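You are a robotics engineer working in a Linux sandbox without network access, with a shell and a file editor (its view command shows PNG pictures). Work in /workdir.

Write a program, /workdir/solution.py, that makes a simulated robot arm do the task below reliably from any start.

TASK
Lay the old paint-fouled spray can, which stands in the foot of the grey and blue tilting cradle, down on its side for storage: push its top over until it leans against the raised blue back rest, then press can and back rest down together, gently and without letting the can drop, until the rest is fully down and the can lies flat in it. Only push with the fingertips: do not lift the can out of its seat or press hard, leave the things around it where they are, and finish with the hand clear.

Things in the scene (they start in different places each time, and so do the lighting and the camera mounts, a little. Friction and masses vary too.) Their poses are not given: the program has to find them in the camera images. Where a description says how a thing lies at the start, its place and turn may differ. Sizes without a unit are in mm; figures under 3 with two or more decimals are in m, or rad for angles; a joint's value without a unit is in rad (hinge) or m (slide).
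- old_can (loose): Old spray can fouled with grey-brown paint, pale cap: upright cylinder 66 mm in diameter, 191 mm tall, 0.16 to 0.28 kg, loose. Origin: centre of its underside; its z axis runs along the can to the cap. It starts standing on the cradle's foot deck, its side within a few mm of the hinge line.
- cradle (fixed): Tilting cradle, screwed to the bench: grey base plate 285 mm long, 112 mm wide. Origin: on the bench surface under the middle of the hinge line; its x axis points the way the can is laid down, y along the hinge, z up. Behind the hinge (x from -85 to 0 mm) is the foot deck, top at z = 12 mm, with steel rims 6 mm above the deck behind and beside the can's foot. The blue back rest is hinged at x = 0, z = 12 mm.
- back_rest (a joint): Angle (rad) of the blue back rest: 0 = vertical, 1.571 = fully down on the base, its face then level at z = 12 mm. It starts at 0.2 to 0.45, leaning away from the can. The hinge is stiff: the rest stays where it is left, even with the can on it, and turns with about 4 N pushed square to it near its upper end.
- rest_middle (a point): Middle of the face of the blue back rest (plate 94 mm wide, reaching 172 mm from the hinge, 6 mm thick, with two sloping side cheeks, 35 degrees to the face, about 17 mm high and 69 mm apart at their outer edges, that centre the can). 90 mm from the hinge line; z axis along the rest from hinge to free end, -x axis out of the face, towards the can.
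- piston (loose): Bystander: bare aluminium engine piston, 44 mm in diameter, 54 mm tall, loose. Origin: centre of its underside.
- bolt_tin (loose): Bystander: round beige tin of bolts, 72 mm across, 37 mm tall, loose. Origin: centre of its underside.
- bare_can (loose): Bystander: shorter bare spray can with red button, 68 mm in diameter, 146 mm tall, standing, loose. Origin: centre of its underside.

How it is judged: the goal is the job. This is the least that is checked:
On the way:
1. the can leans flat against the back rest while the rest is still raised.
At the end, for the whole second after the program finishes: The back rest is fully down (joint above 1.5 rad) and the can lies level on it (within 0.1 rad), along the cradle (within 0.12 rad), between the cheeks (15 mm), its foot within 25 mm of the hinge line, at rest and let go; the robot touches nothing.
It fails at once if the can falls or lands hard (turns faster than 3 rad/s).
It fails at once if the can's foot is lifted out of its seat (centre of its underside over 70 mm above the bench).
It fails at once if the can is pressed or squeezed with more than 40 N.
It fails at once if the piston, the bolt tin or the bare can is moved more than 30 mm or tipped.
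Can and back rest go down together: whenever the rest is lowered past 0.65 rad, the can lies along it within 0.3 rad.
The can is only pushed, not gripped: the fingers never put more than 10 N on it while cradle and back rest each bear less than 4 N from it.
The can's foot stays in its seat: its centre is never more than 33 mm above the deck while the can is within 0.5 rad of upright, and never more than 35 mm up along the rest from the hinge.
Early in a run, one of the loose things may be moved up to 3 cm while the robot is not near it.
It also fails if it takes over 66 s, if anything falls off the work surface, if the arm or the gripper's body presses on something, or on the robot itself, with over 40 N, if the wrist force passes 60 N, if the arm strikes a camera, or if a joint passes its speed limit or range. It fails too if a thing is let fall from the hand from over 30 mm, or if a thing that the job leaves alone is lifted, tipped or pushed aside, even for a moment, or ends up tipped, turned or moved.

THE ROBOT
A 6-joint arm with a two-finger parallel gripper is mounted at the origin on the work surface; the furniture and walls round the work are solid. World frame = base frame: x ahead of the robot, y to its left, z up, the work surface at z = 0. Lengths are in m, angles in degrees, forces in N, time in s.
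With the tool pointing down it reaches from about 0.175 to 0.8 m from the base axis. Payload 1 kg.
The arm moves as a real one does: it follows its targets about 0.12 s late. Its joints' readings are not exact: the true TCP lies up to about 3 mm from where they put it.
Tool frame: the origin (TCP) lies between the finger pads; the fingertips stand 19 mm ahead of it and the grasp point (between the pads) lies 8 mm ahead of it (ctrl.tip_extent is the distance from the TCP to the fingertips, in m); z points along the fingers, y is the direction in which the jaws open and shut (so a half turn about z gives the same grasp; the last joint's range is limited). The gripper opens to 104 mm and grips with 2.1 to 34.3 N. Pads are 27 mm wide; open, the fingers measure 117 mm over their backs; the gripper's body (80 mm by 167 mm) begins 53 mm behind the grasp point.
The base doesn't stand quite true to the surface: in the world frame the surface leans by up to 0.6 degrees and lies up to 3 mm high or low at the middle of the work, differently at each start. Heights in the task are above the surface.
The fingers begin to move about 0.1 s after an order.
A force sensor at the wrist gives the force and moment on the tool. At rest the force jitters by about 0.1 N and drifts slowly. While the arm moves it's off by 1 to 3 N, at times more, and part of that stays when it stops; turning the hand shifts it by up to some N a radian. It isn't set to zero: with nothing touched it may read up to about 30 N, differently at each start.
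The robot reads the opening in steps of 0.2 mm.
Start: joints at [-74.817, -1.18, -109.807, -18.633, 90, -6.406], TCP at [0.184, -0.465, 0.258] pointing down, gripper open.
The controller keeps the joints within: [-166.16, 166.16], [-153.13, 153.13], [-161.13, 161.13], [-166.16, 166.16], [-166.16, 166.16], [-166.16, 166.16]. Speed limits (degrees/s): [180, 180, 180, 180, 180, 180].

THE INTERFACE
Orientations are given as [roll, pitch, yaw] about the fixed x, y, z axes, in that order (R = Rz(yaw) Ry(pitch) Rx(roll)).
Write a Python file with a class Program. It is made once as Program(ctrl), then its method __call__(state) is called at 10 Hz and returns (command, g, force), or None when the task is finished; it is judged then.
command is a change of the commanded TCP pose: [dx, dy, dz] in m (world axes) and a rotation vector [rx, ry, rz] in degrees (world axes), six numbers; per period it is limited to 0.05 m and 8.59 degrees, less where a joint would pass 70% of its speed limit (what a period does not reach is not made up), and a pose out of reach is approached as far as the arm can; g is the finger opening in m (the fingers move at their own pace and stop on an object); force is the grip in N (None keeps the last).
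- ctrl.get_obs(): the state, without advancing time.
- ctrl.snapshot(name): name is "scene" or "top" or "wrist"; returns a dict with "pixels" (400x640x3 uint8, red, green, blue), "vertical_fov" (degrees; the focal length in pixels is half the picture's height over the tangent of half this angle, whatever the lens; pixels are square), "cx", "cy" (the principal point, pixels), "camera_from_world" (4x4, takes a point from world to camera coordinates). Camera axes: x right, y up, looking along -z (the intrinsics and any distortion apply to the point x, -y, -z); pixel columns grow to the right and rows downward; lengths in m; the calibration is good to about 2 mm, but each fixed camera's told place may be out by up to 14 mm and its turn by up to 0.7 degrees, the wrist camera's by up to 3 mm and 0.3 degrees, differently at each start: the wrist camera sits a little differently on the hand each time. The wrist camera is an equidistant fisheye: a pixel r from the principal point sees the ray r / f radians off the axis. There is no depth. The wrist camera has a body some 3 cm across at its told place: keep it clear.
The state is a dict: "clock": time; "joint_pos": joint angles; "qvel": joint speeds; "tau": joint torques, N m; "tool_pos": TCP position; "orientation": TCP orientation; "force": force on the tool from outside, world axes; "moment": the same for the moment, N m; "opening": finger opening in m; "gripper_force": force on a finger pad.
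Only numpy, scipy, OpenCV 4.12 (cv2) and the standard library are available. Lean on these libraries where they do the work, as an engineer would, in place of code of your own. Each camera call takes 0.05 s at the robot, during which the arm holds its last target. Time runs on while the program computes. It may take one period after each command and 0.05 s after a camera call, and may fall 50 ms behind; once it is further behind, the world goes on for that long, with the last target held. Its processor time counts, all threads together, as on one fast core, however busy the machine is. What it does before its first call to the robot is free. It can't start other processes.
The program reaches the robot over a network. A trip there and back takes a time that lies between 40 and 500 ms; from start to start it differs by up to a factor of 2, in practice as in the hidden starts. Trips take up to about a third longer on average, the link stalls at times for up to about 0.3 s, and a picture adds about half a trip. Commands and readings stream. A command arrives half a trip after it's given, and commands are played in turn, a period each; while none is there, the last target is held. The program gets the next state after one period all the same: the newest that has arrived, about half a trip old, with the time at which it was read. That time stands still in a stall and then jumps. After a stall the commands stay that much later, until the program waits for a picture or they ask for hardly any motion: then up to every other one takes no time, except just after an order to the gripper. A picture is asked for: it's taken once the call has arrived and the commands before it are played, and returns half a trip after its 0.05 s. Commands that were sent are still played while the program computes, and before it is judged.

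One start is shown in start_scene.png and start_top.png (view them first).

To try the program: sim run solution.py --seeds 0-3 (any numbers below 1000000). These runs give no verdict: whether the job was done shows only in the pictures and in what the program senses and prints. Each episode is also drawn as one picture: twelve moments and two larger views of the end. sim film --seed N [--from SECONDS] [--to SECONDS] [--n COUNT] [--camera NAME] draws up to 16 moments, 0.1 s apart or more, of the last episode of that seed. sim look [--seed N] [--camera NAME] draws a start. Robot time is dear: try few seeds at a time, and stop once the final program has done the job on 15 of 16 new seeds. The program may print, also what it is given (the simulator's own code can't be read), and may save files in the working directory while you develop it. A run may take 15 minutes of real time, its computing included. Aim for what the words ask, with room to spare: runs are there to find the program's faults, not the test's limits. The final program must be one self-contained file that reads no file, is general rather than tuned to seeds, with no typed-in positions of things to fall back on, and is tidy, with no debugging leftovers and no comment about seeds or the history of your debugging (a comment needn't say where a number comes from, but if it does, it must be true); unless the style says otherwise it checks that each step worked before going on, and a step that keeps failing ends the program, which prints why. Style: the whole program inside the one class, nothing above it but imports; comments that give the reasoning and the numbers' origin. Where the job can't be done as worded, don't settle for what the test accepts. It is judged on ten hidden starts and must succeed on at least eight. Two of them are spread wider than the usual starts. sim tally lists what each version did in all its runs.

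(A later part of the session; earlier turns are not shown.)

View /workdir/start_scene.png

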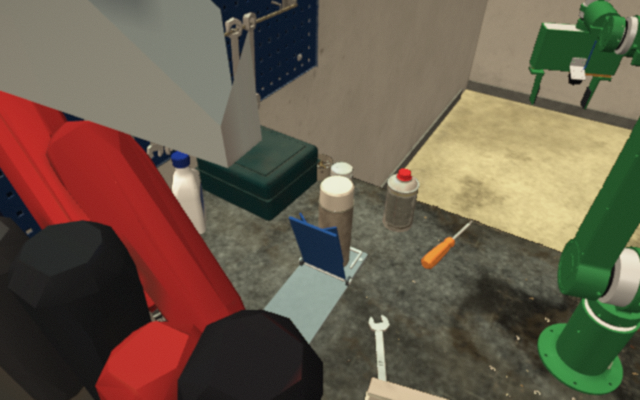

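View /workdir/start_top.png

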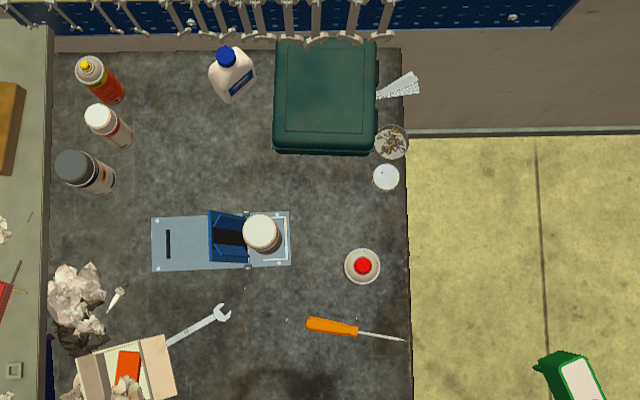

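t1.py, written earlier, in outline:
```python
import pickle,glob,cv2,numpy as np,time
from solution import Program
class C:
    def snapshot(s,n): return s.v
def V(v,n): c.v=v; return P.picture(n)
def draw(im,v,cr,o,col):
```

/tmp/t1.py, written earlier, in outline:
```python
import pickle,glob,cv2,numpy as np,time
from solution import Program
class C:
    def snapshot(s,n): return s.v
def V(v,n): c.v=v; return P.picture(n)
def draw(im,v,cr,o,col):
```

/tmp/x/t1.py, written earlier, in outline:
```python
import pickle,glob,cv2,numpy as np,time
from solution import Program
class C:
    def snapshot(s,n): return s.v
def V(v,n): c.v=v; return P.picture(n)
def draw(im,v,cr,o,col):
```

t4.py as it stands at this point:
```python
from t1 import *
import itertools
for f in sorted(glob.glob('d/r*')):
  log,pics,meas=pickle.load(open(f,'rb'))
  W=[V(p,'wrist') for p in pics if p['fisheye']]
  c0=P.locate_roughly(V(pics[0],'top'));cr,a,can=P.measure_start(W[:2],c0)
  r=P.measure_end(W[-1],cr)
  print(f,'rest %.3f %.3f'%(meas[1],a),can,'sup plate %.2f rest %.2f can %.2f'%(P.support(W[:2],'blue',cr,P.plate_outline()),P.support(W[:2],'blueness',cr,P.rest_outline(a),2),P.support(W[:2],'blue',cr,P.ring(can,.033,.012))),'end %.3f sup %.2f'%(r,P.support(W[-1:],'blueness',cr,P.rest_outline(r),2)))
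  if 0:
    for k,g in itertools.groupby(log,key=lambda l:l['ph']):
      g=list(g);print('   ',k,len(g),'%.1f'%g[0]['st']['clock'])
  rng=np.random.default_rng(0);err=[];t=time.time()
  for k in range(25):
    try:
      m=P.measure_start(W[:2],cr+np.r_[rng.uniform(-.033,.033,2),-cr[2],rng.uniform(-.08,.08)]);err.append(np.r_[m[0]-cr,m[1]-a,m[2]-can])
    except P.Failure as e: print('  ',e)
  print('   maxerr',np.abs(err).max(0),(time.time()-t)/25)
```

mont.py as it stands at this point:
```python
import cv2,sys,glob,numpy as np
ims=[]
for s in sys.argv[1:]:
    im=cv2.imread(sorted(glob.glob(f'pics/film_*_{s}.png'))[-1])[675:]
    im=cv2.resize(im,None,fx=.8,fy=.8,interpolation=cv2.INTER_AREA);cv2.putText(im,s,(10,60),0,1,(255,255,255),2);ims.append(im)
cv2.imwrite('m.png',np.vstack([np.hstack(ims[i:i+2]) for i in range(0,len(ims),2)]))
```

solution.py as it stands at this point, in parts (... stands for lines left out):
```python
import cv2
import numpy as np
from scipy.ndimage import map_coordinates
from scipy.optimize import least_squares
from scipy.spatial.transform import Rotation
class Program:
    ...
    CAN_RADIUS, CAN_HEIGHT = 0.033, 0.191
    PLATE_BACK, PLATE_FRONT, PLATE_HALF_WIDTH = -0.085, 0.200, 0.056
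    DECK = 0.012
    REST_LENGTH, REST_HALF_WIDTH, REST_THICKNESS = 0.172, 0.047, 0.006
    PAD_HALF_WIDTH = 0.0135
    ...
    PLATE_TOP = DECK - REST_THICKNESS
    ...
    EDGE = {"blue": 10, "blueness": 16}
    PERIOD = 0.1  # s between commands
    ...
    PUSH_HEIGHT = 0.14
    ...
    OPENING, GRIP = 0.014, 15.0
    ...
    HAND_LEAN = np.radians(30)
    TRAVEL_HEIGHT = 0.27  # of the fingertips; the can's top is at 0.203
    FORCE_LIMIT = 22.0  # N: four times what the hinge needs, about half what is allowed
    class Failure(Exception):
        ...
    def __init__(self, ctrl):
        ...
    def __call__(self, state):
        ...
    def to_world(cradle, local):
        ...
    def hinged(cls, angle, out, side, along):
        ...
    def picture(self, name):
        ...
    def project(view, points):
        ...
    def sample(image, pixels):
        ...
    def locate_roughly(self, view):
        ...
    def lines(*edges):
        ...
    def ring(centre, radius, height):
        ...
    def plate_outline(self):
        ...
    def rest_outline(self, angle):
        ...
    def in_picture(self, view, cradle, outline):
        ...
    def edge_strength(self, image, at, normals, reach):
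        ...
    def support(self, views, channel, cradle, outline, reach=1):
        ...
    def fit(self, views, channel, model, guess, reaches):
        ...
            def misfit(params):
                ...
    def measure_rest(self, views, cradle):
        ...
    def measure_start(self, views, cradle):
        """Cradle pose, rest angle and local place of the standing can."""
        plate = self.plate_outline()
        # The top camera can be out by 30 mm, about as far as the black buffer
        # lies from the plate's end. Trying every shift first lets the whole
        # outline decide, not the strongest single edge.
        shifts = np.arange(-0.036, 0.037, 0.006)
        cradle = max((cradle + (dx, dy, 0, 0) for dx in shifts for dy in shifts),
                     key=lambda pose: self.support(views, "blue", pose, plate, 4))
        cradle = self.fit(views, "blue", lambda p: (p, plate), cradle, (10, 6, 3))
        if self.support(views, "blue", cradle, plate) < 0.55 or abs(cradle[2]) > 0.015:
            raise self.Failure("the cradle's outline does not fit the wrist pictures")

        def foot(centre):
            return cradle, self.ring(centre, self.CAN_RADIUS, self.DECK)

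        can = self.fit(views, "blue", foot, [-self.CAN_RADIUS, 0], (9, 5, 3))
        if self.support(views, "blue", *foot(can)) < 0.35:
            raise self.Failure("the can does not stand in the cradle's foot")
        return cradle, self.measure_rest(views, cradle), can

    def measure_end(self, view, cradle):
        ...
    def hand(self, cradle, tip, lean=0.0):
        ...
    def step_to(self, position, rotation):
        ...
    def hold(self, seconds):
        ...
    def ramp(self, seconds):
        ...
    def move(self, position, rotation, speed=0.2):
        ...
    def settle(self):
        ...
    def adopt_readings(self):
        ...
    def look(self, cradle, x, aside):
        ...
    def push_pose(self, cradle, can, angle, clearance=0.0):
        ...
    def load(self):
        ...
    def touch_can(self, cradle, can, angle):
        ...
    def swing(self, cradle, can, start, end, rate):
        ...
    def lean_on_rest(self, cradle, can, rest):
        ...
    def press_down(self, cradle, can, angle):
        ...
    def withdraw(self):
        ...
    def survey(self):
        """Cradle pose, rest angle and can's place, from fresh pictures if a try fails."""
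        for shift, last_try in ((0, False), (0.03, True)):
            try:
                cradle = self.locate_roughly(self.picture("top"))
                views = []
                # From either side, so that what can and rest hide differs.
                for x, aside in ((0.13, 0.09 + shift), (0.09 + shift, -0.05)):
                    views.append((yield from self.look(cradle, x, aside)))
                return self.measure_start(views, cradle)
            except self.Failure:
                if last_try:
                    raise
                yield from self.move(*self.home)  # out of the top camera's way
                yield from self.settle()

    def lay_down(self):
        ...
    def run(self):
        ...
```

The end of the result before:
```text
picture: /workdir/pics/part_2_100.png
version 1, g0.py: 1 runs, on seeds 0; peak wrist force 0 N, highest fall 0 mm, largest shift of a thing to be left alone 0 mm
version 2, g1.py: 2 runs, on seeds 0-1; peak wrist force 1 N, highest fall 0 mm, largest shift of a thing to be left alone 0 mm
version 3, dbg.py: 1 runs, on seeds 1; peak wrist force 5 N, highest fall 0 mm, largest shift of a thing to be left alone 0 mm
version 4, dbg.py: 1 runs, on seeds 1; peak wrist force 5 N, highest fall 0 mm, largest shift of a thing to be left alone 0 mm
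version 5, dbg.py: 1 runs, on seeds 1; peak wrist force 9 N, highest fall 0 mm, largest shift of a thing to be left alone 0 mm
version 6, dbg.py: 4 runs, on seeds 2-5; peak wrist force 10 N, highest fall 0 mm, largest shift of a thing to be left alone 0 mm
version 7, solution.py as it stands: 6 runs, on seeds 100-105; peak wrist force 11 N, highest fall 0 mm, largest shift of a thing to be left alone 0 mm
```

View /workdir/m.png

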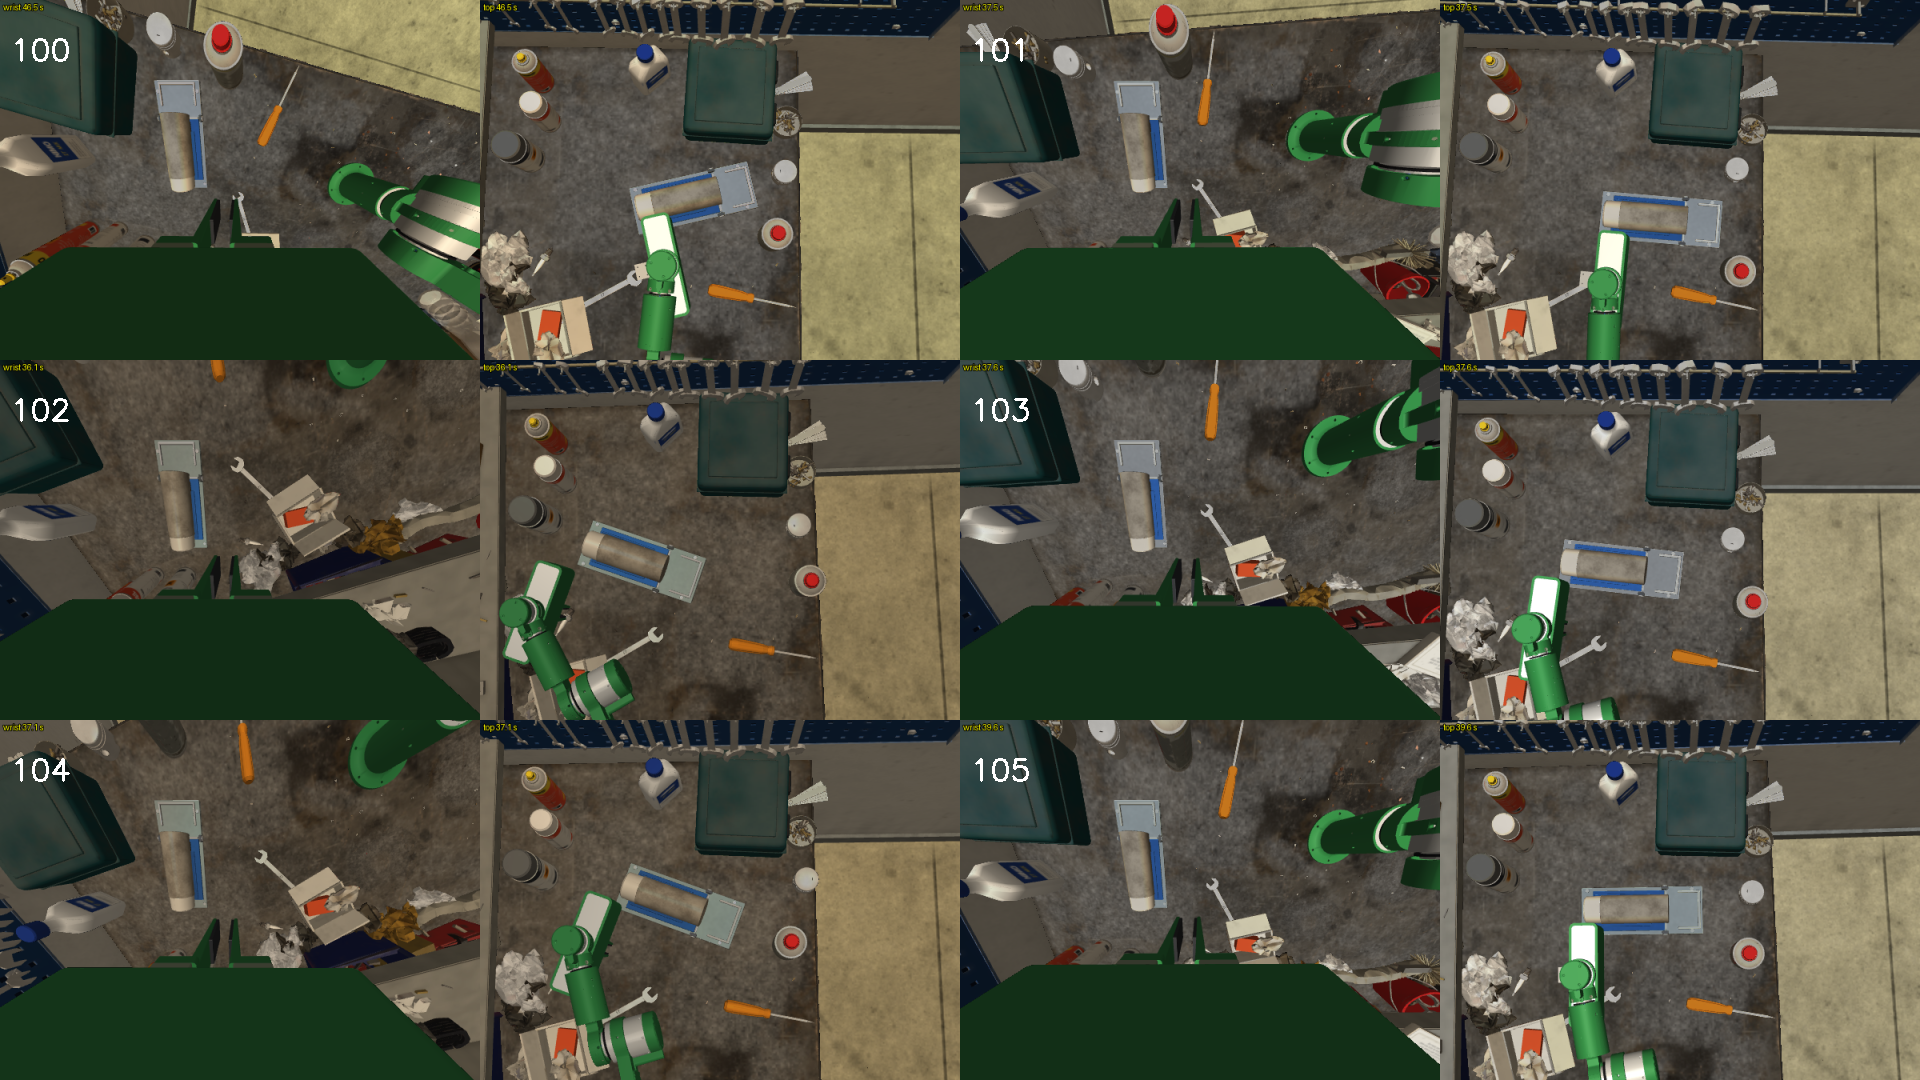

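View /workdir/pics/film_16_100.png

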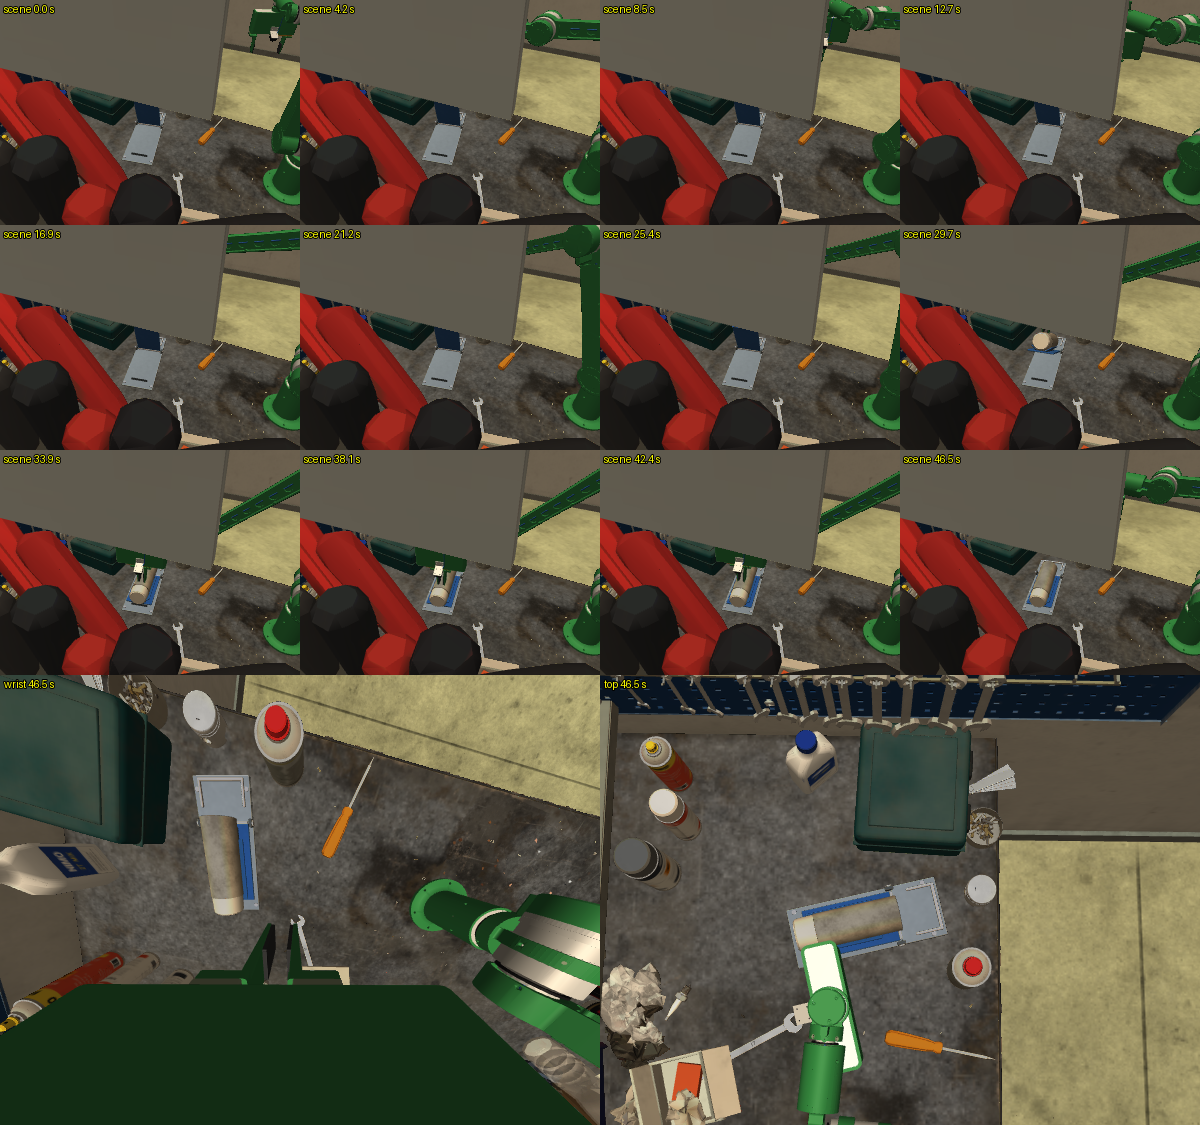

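```bash
cd /workdir; cat solution.py - > dbg2.py <<'E'

import pickle
Base=Program
class Program(Base):
    pics=[]
    def picture(s,n):
        v=super().picture(n); s.pics.append({k:v[k] for k in('pixels','vertical_fov','cx','cy','camera_from_world','fisheye')}); return v
    def measure_start(s,v,c):
        pickle.dump(s.pics,open('/workdir/d/s100.pkl','wb'))
        try: print(c,super().measure_start(v,c))
        except s.Failure as e: print(c,e)
        s.over=1; return np.array([.5,0,0,1.5]),.3,np.array([-.035,0])
    def __call__(s,st):
        r=super().__call__(st)
        return None if hasattr(s,'over') else r
E
sim run dbg2.py --seeds 100; cat > t8.py <<'E'
from t1 import *
pics=pickle.load(open('d/s100.pkl','rb'));W=[V(p,'wrist') for p in pics[1:]];po=P.plate_outline()
c0=P.locate_roughly(V(pics[0],'top'));sh=np.arange(-.036,.037,.006)
c1=max((c0+(a,b,0,0) for a in sh for b in sh),key=lambda p:P.support(W,'blue',p,po,4))
cr=P.fit(W,'blue',lambda q:(q,po),c1,(10,6,3));can=P.fit(W,'blue',lambda q:(cr,P.ring(q,.033,.012)),[-.033,0],(9,5,3))
print(c0,c1,cr,[[P.support([w],'blue',cr,po,r) for r in(1,2)] for w in W],can,[[P.support([w],'blue',cr,P.ring(can,.033,.012),r) for r in(1,2)] for w in W])
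for w in W: print(P.fit([w],'blue',lambda q:(q,po),c1,(10,6,3)))
ims=[]
for w in W:
    im=big(w);draw(im,w,cr,po,(0,0,255));draw(im,w,cr,P.ring(can,.033,.012),(0,255,0));ims.append(cv2.resize(im[:600,250:950],None,fx=1.4,fy=1.4))
cv2.imwrite('m.png',np.hstack(ims))
E
python3 t8.py
```

View /workdir/m.png

```text
seed 100: ran (7.76 s, 0.07 s of it while the program computed)
  peaks (forces smoothed over 0.04 s; joint_speed as a share of its limit): {'wrist_N': 0.77, 'joint_speed': 0.29}
  printed:
    [ 0.51991051 -0.089792    0.          1.81514242] the can does not stand in the cradle's foot
seed 100 drawn, picture: /workdir/pics/film_17_100.png
1 run
[ 0.5199 -0.0898  0.      1.8151] [ 0.5199 -0.0718  0.      1.8151] [ 0.5226 -0.0673 -0.0007  1.7977] [[np.float64(0.7583333333333333), np.float64(0.7666666666666667)], [np.float64(0.6083333333333333), np.float64(0.625)]] [-0.0368 -0.0002] [[np.float64(0.6458333333333334), np.float64(0.6666666666666666)], [np.float64(0.0), np.float64(0.125)]]
[ 0.523  -0.0676 -0.0014  1.7998]
[ 0.5218 -0.0662 -0.0011  1.7953]
```

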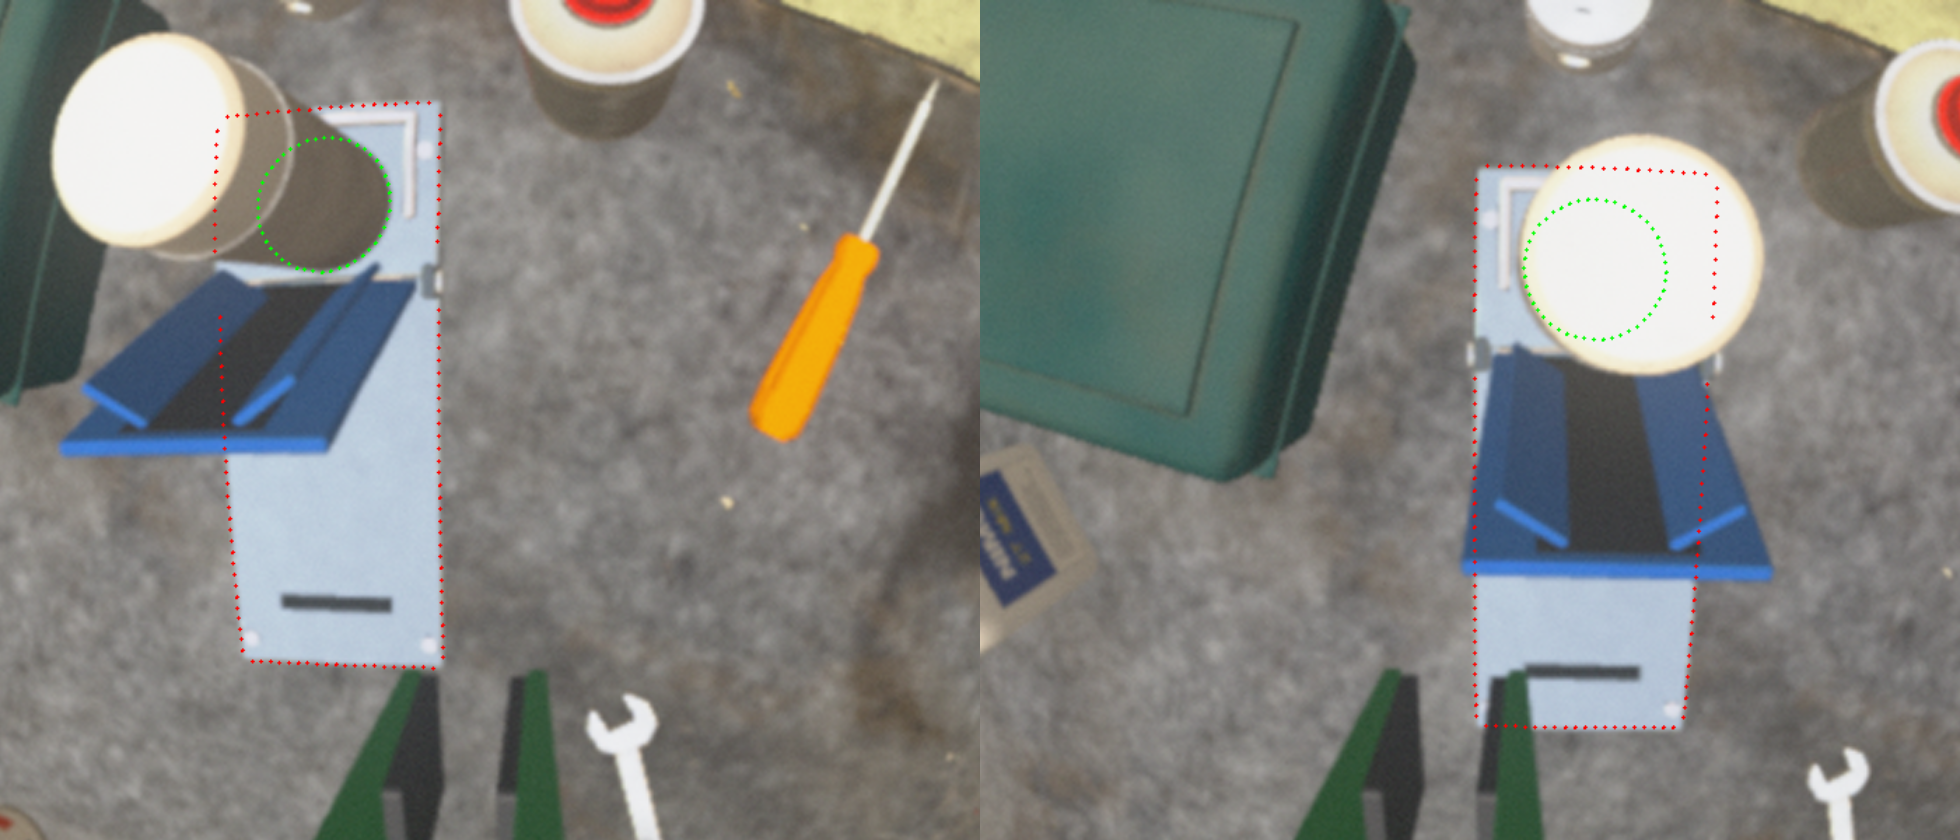

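```bash
cd /workdir; python3 - <<'E'
s=open('solution.py').read()
s=s.replace('''        if self.support(views, "blue", *foot(can)) < 0.35:
''','''        # From nearly overhead the cap hides the foot, so one good view is enough.
        if max(self.support([view], "blue", *foot(can), 2) for view in views) < 0.35:
''').replace("(0.09 + shift, -0.05)","(0.11 + shift, -0.05)")
open('solution.py','w').write(s)
E
python3 t4.py | grep -v maxerr; python3 - <<'E'
from t1 import *
pics=pickle.load(open('d/s100.pkl','rb'));print(P.measure_start([V(p,'wrist') for p in pics[1:]],P.locate_roughly(V(pics[0],'top'))))
D=pickle.load(open(glob.glob('d/g1*')[0],'rb'));ims=[]
for i,n in((0,'top'),(4,'wrist'),(6,'wrist'),(3,'wrist')):
    v=V(D[i][0],n);im=cv2.resize(v['pixels'][...,::-1],None,fx=1.5,fy=1.5)
    for y,z,c in((.49,0,(0,255,0)),(.49,.1,(0,255,255)),(.45,.25,(0,0,255))):
        for p in P.project(v,np.array([[x,y,z] for x in np.arange(.1,.9,.02)])): cv2.circle(im,tuple(np.int32(p*1.5)),2,c,-1)
    ims.append(im)
cv2.imwrite('m.png',np.vstack([np.hstack(ims[:2]),np.hstack(ims[2:])]))
E
```

View /workdir/m.png

```text
d/r+0.369_84050470.pkl rest 0.282 0.286 [-0.0371  0.0014] sup plate 0.72 rest 0.87 can 0.59 end 1.566 sup 0.55
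d/r+0.380_89079953.pkl rest 0.280 0.284 [-0.0371 -0.001 ] sup plate 0.74 rest 0.53 can 0.56 end 1.562 sup 0.42
d/r+0.382_87775431.pkl rest 0.406 0.404 [-0.0371 -0.0025] sup plate 0.68 rest 0.96 can 0.54 end 1.580 sup 0.43
d/r+0.400_83476162.pkl rest 0.284 0.285 [-0.0361 -0.0016] sup plate 0.72 rest 0.71 can 0.55 end 1.569 sup 0.47
d/r+0.400_85368779.pkl rest 0.324 0.328 [-0.0371 -0.001 ] sup plate 0.72 rest 0.88 can 0.48 end 1.559 sup 0.75
(array([ 0.5226, -0.0673, -0.0007,  1.7977]), np.float64(0.3079198700636922), array([-0.0368, -0.0002]))
```

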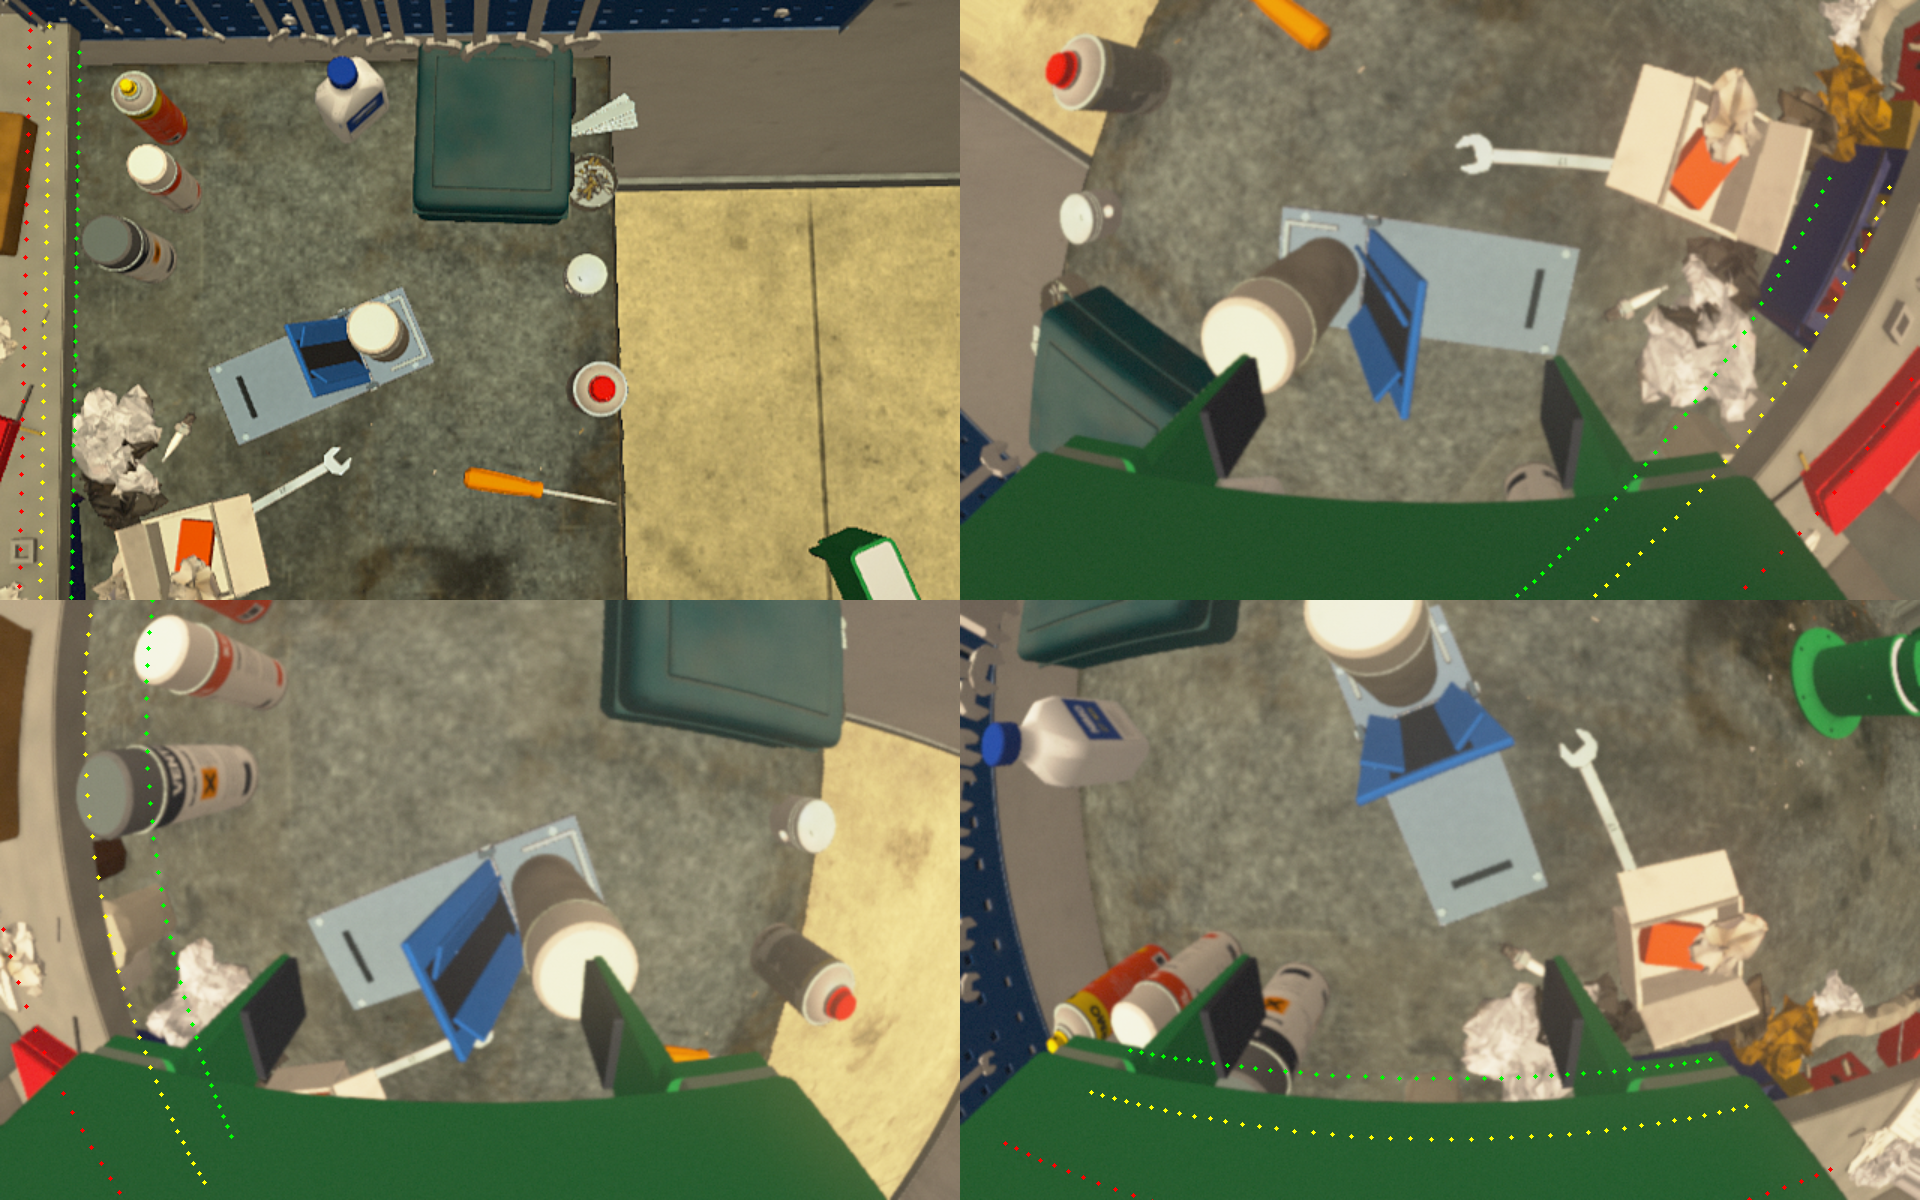

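```bash
cd /workdir; sim run solution.py --seeds 200-207 | grep -v drawn; python3 mont.py 200 201 202 203 204 205 206 207
```

View /workdir/m.png

```text
seed 200: ran (37.08 s, 0.28 s of it while the program computed)
  peaks (forces smoothed over 0.04 s; joint_speed as a share of its limit): {'wrist_N': 9.65, 'joint_speed': 0.3}
  printed:
    The can lies in the cradle; the rest is seen at 1.57 rad.
seed 201: ran (34.93 s, 0.24 s of it while the program computed)
  peaks (forces smoothed over 0.04 s; joint_speed as a share of its limit): {'wrist_N': 6.07, 'joint_speed': 0.31}
  printed:
    The can lies in the cradle; the rest is seen at 1.56 rad.
seed 202: ran (34.63 s, 0.32 s of it while the program computed)
  peaks (forces smoothed over 0.04 s; joint_speed as a share of its limit): {'wrist_N': 11.48, 'joint_speed': 0.4}
  printed:
    The can lies in the cradle; the rest is seen at 1.56 rad.
seed 203: ran (35.94 s, 0.28 s of it while the program computed)
  peaks (forces smoothed over 0.04 s; joint_speed as a share of its limit): {'wrist_N': 7.07, 'joint_speed': 0.37}
  printed:
    The can lies in the cradle; the rest is seen at 1.57 rad.
seed 204: ran (37.01 s, 0.33 s of it while the program computed)
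  peaks (forces smoothed over 0.04 s; joint_speed as a share of its limit): {'wrist_N': 8.14, 'joint_speed': 0.37}
  printed:
    The can lies in the cradle; the rest is seen at 1.57 rad.
seed 205: ran (36.81 s, 0.38 s of it while the program computed)
  peaks (forces smoothed over 0.04 s; joint_speed as a share of its limit): {'wrist_N': 8.78, 'joint_speed': 0.37}
  printed:
    The can lies in the cradle; the rest is seen at 1.56 rad.
seed 206: ran (35.03 s, 0.28 s of it while the program computed)
  peaks (forces smoothed over 0.04 s; joint_speed as a share of its limit): {'wrist_N': 8.42, 'joint_speed': 0.4}
  printed:
    The can lies in the cradle; the rest is seen at 1.57 rad.
seed 207: ran (35.27 s, 0.55 s of it while the program computed)
  peaks (forces smoothed over 0.04 s; joint_speed as a share of its limit): {'wrist_N': 8.46, 'joint_speed': 0.33}
  printed:
    The can lies in the cradle; the rest is seen at 1.58 rad.
8 run
```

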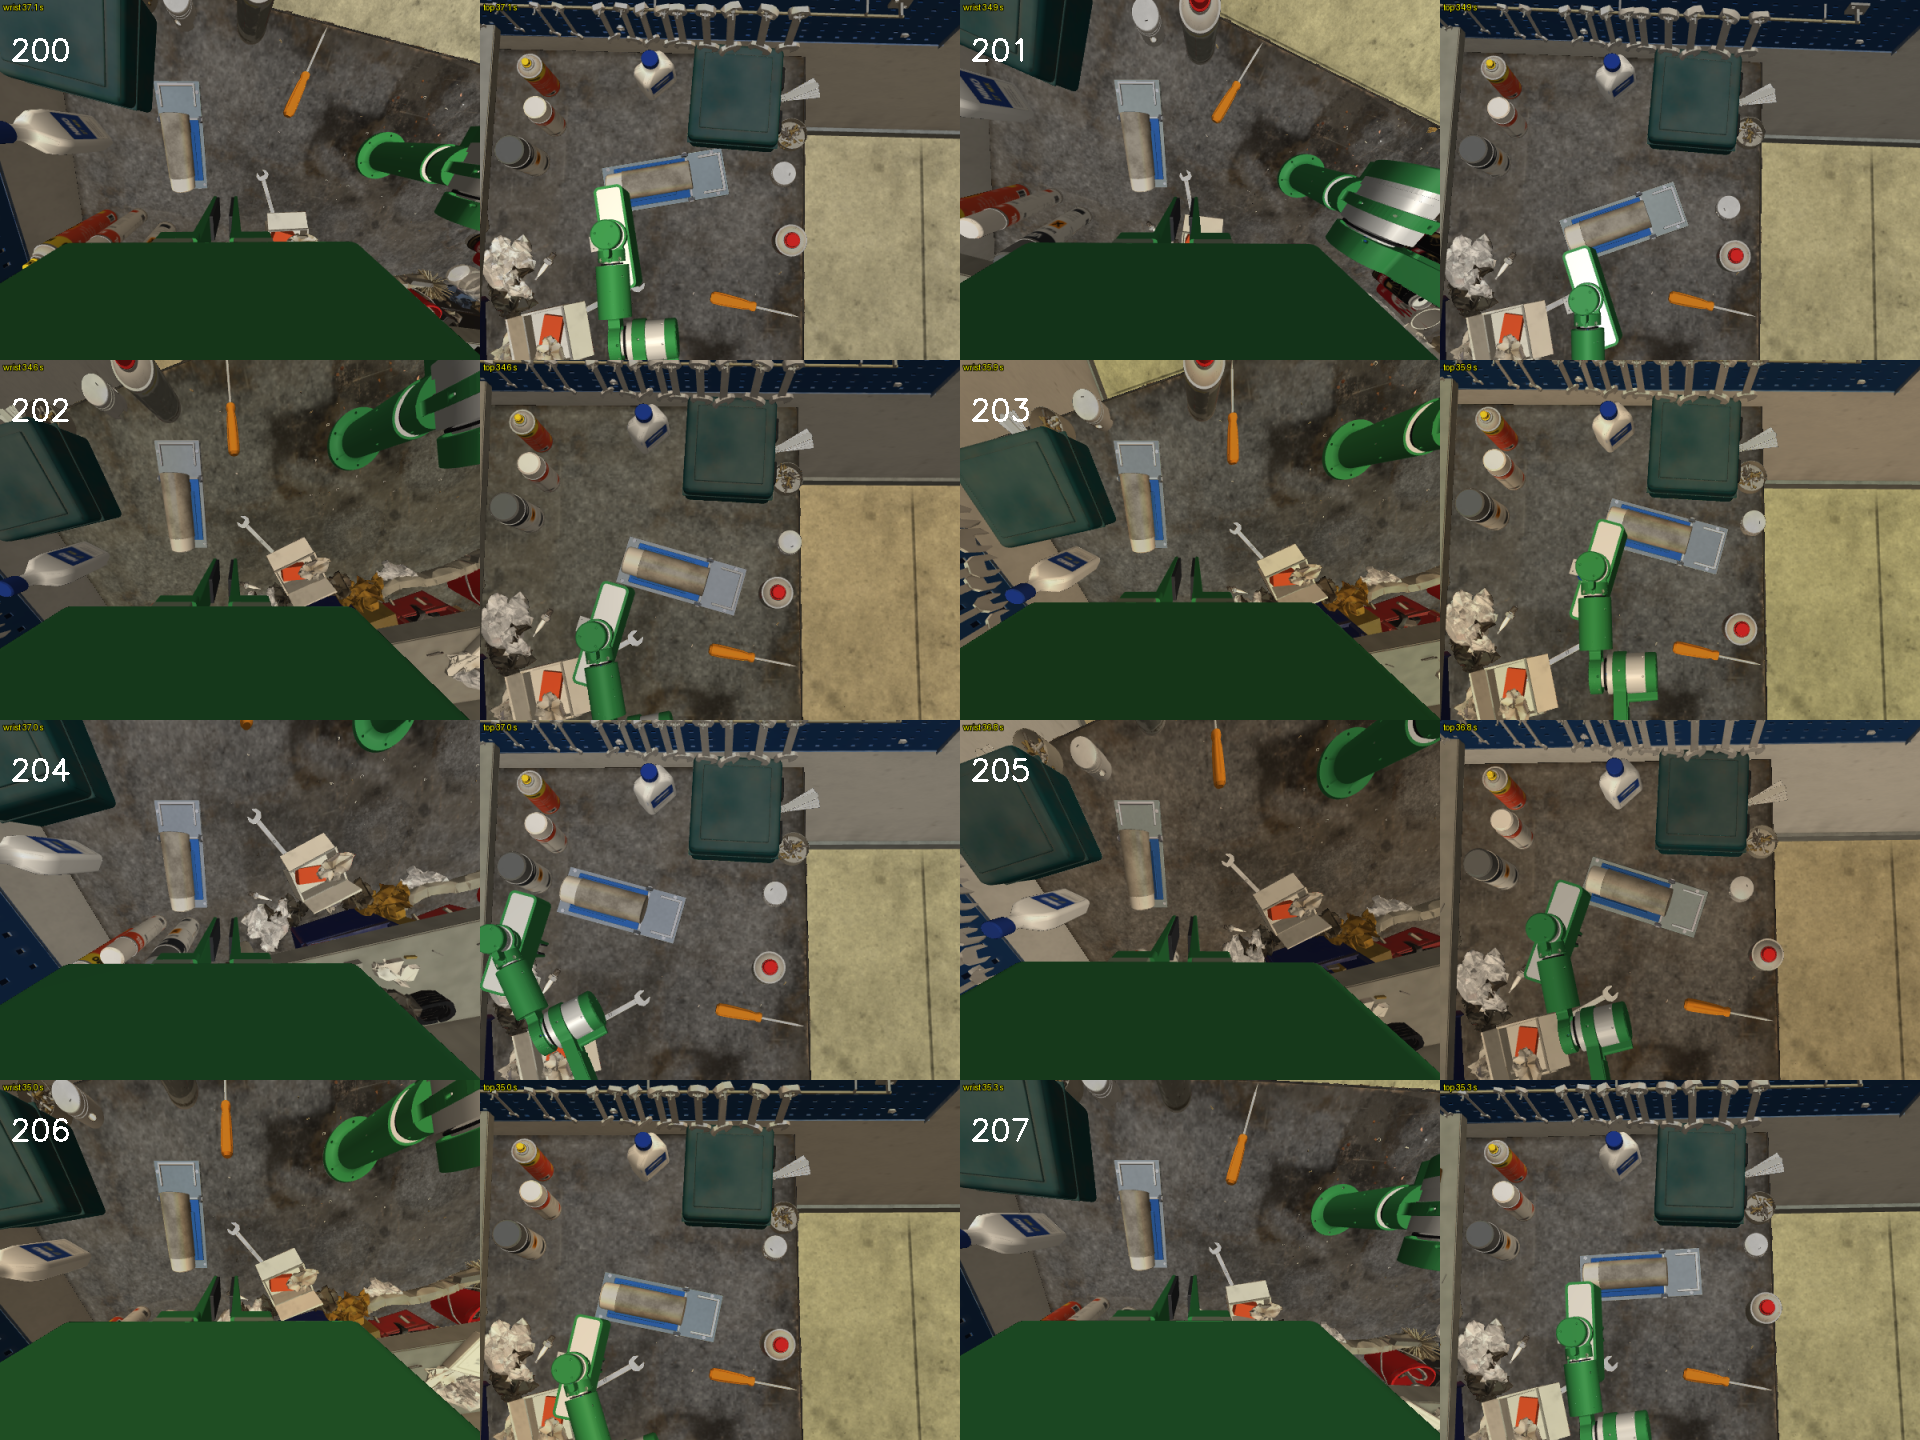

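```bash
cd /workdir; sim run solution.py --seeds 208-215 | grep -v drawn; python3 mont.py 208 209 210 211 212 213 214 215; sim tally | tail -1
```

View /workdir/m.png

```text
seed 208: ran (37.88 s, 0.3 s of it while the program computed)
  peaks (forces smoothed over 0.04 s; joint_speed as a share of its limit): {'wrist_N': 7.7, 'joint_speed': 0.27}
  printed:
    The can lies in the cradle; the rest is seen at 1.58 rad.
seed 209: ran (37.51 s, 0.31 s of it while the program computed)
  peaks (forces smoothed over 0.04 s; joint_speed as a share of its limit): {'wrist_N': 8.0, 'joint_speed': 0.36}
  printed:
    The can lies in the cradle; the rest is seen at 1.57 rad.
seed 210: ran (38.52 s, 0.49 s of it while the program computed)
  peaks (forces smoothed over 0.04 s; joint_speed as a share of its limit): {'wrist_N': 8.8, 'joint_speed': 0.37}
  printed:
    The can lies in the cradle; the rest is seen at 1.56 rad.
seed 211: ran (35.73 s, 0.34 s of it while the program computed)
  peaks (forces smoothed over 0.04 s; joint_speed as a share of its limit): {'wrist_N': 8.75, 'joint_speed': 0.35}
  printed:
    The can lies in the cradle; the rest is seen at 1.57 rad.
seed 212: ran (35.46 s, 0.23 s of it while the program computed)
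  peaks (forces smoothed over 0.04 s; joint_speed as a share of its limit): {'wrist_N': 9.17, 'joint_speed': 0.32}
  printed:
    The can lies in the cradle; the rest is seen at 1.56 rad.
seed 213: ran (35.9 s, 0.3 s of it while the program computed)
  peaks (forces smoothed over 0.04 s; joint_speed as a share of its limit): {'wrist_N': 6.76, 'joint_speed': 0.36}
  printed:
    The can lies in the cradle; the rest is seen at 1.57 rad.
seed 214: ran (38.98 s, 0.18 s of it while the program computed)
  peaks (forces smoothed over 0.04 s; joint_speed as a share of its limit): {'wrist_N': 5.58, 'joint_speed': 0.41}
  printed:
    The can lies in the cradle; the rest is seen at 1.57 rad.
seed 215: ran (35.21 s, 0.23 s of it while the program computed)
  peaks (forces smoothed over 0.04 s; joint_speed as a share of its limit): {'wrist_N': 6.79, 'joint_speed': 0.35}
  printed:
    The can lies in the cradle; the rest is seen at 1.58 rad.
8 run
version 9, solution.py as it stands: 16 runs, on seeds 200-215; peak wrist force 12 N, highest fall 0 mm, largest shift of a thing to be left alone 0 mm
```

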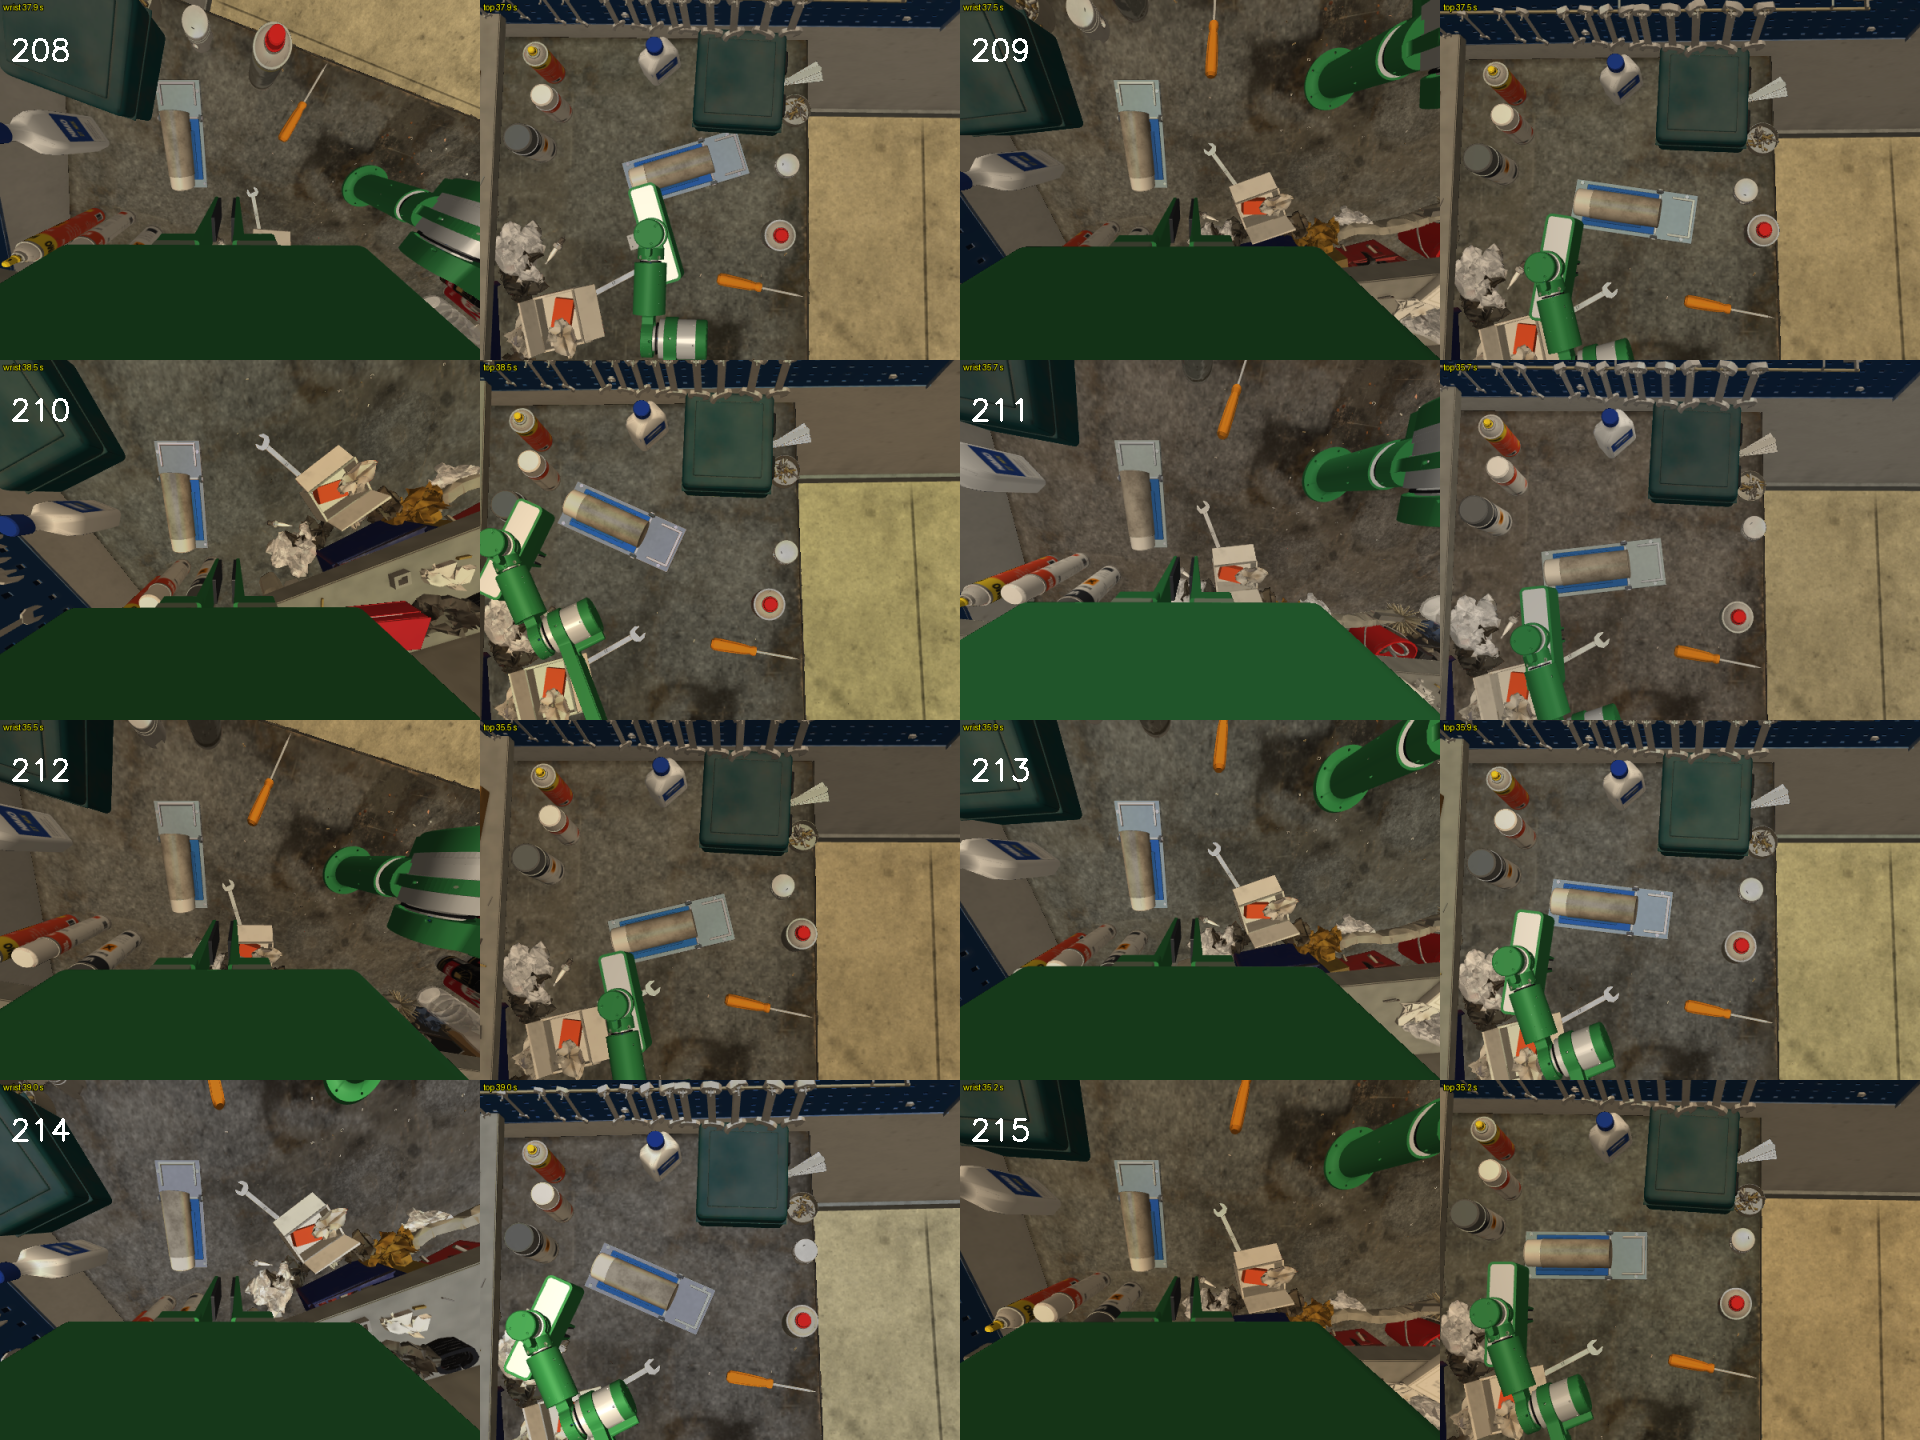

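```bash
cd /workdir; T=$(python3 -c "
import pickle
log,_,_=pickle.load(open('d/r+0.382_87775431.pkl','rb'))
t=[l['st']['clock'] for l in log if 'lean_on_rest/swing' in l['ph']]
print(round(t[0]+2.1,1))"); echo $T; sim film --seed 3 --from $T --to $(python3 -c "print($T+1.5)") --n 16 --camera top | tee o; cp $(awk '{print $2}' o) m.png; grep -n -i -E "seed|dbg|print" solution.py; awk 'length>100' solution.py
```

View /workdir/m.png

```text
27.3
picture: /workdir/pics/part_3_3.png
461:                print(f"The can lies in the cradle; the rest is seen at {rest:.2f} rad.")
473:            print(f"Stopped: {failure}.")
```

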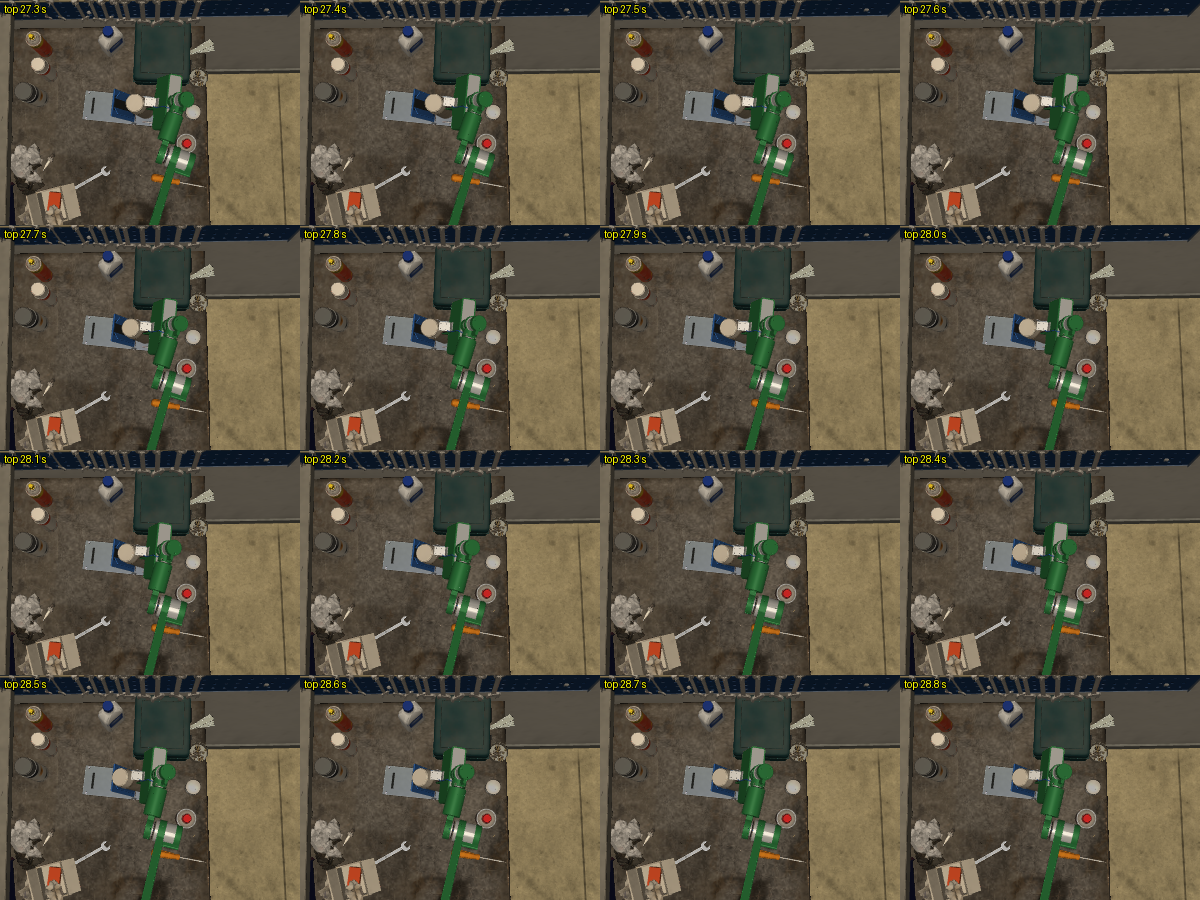

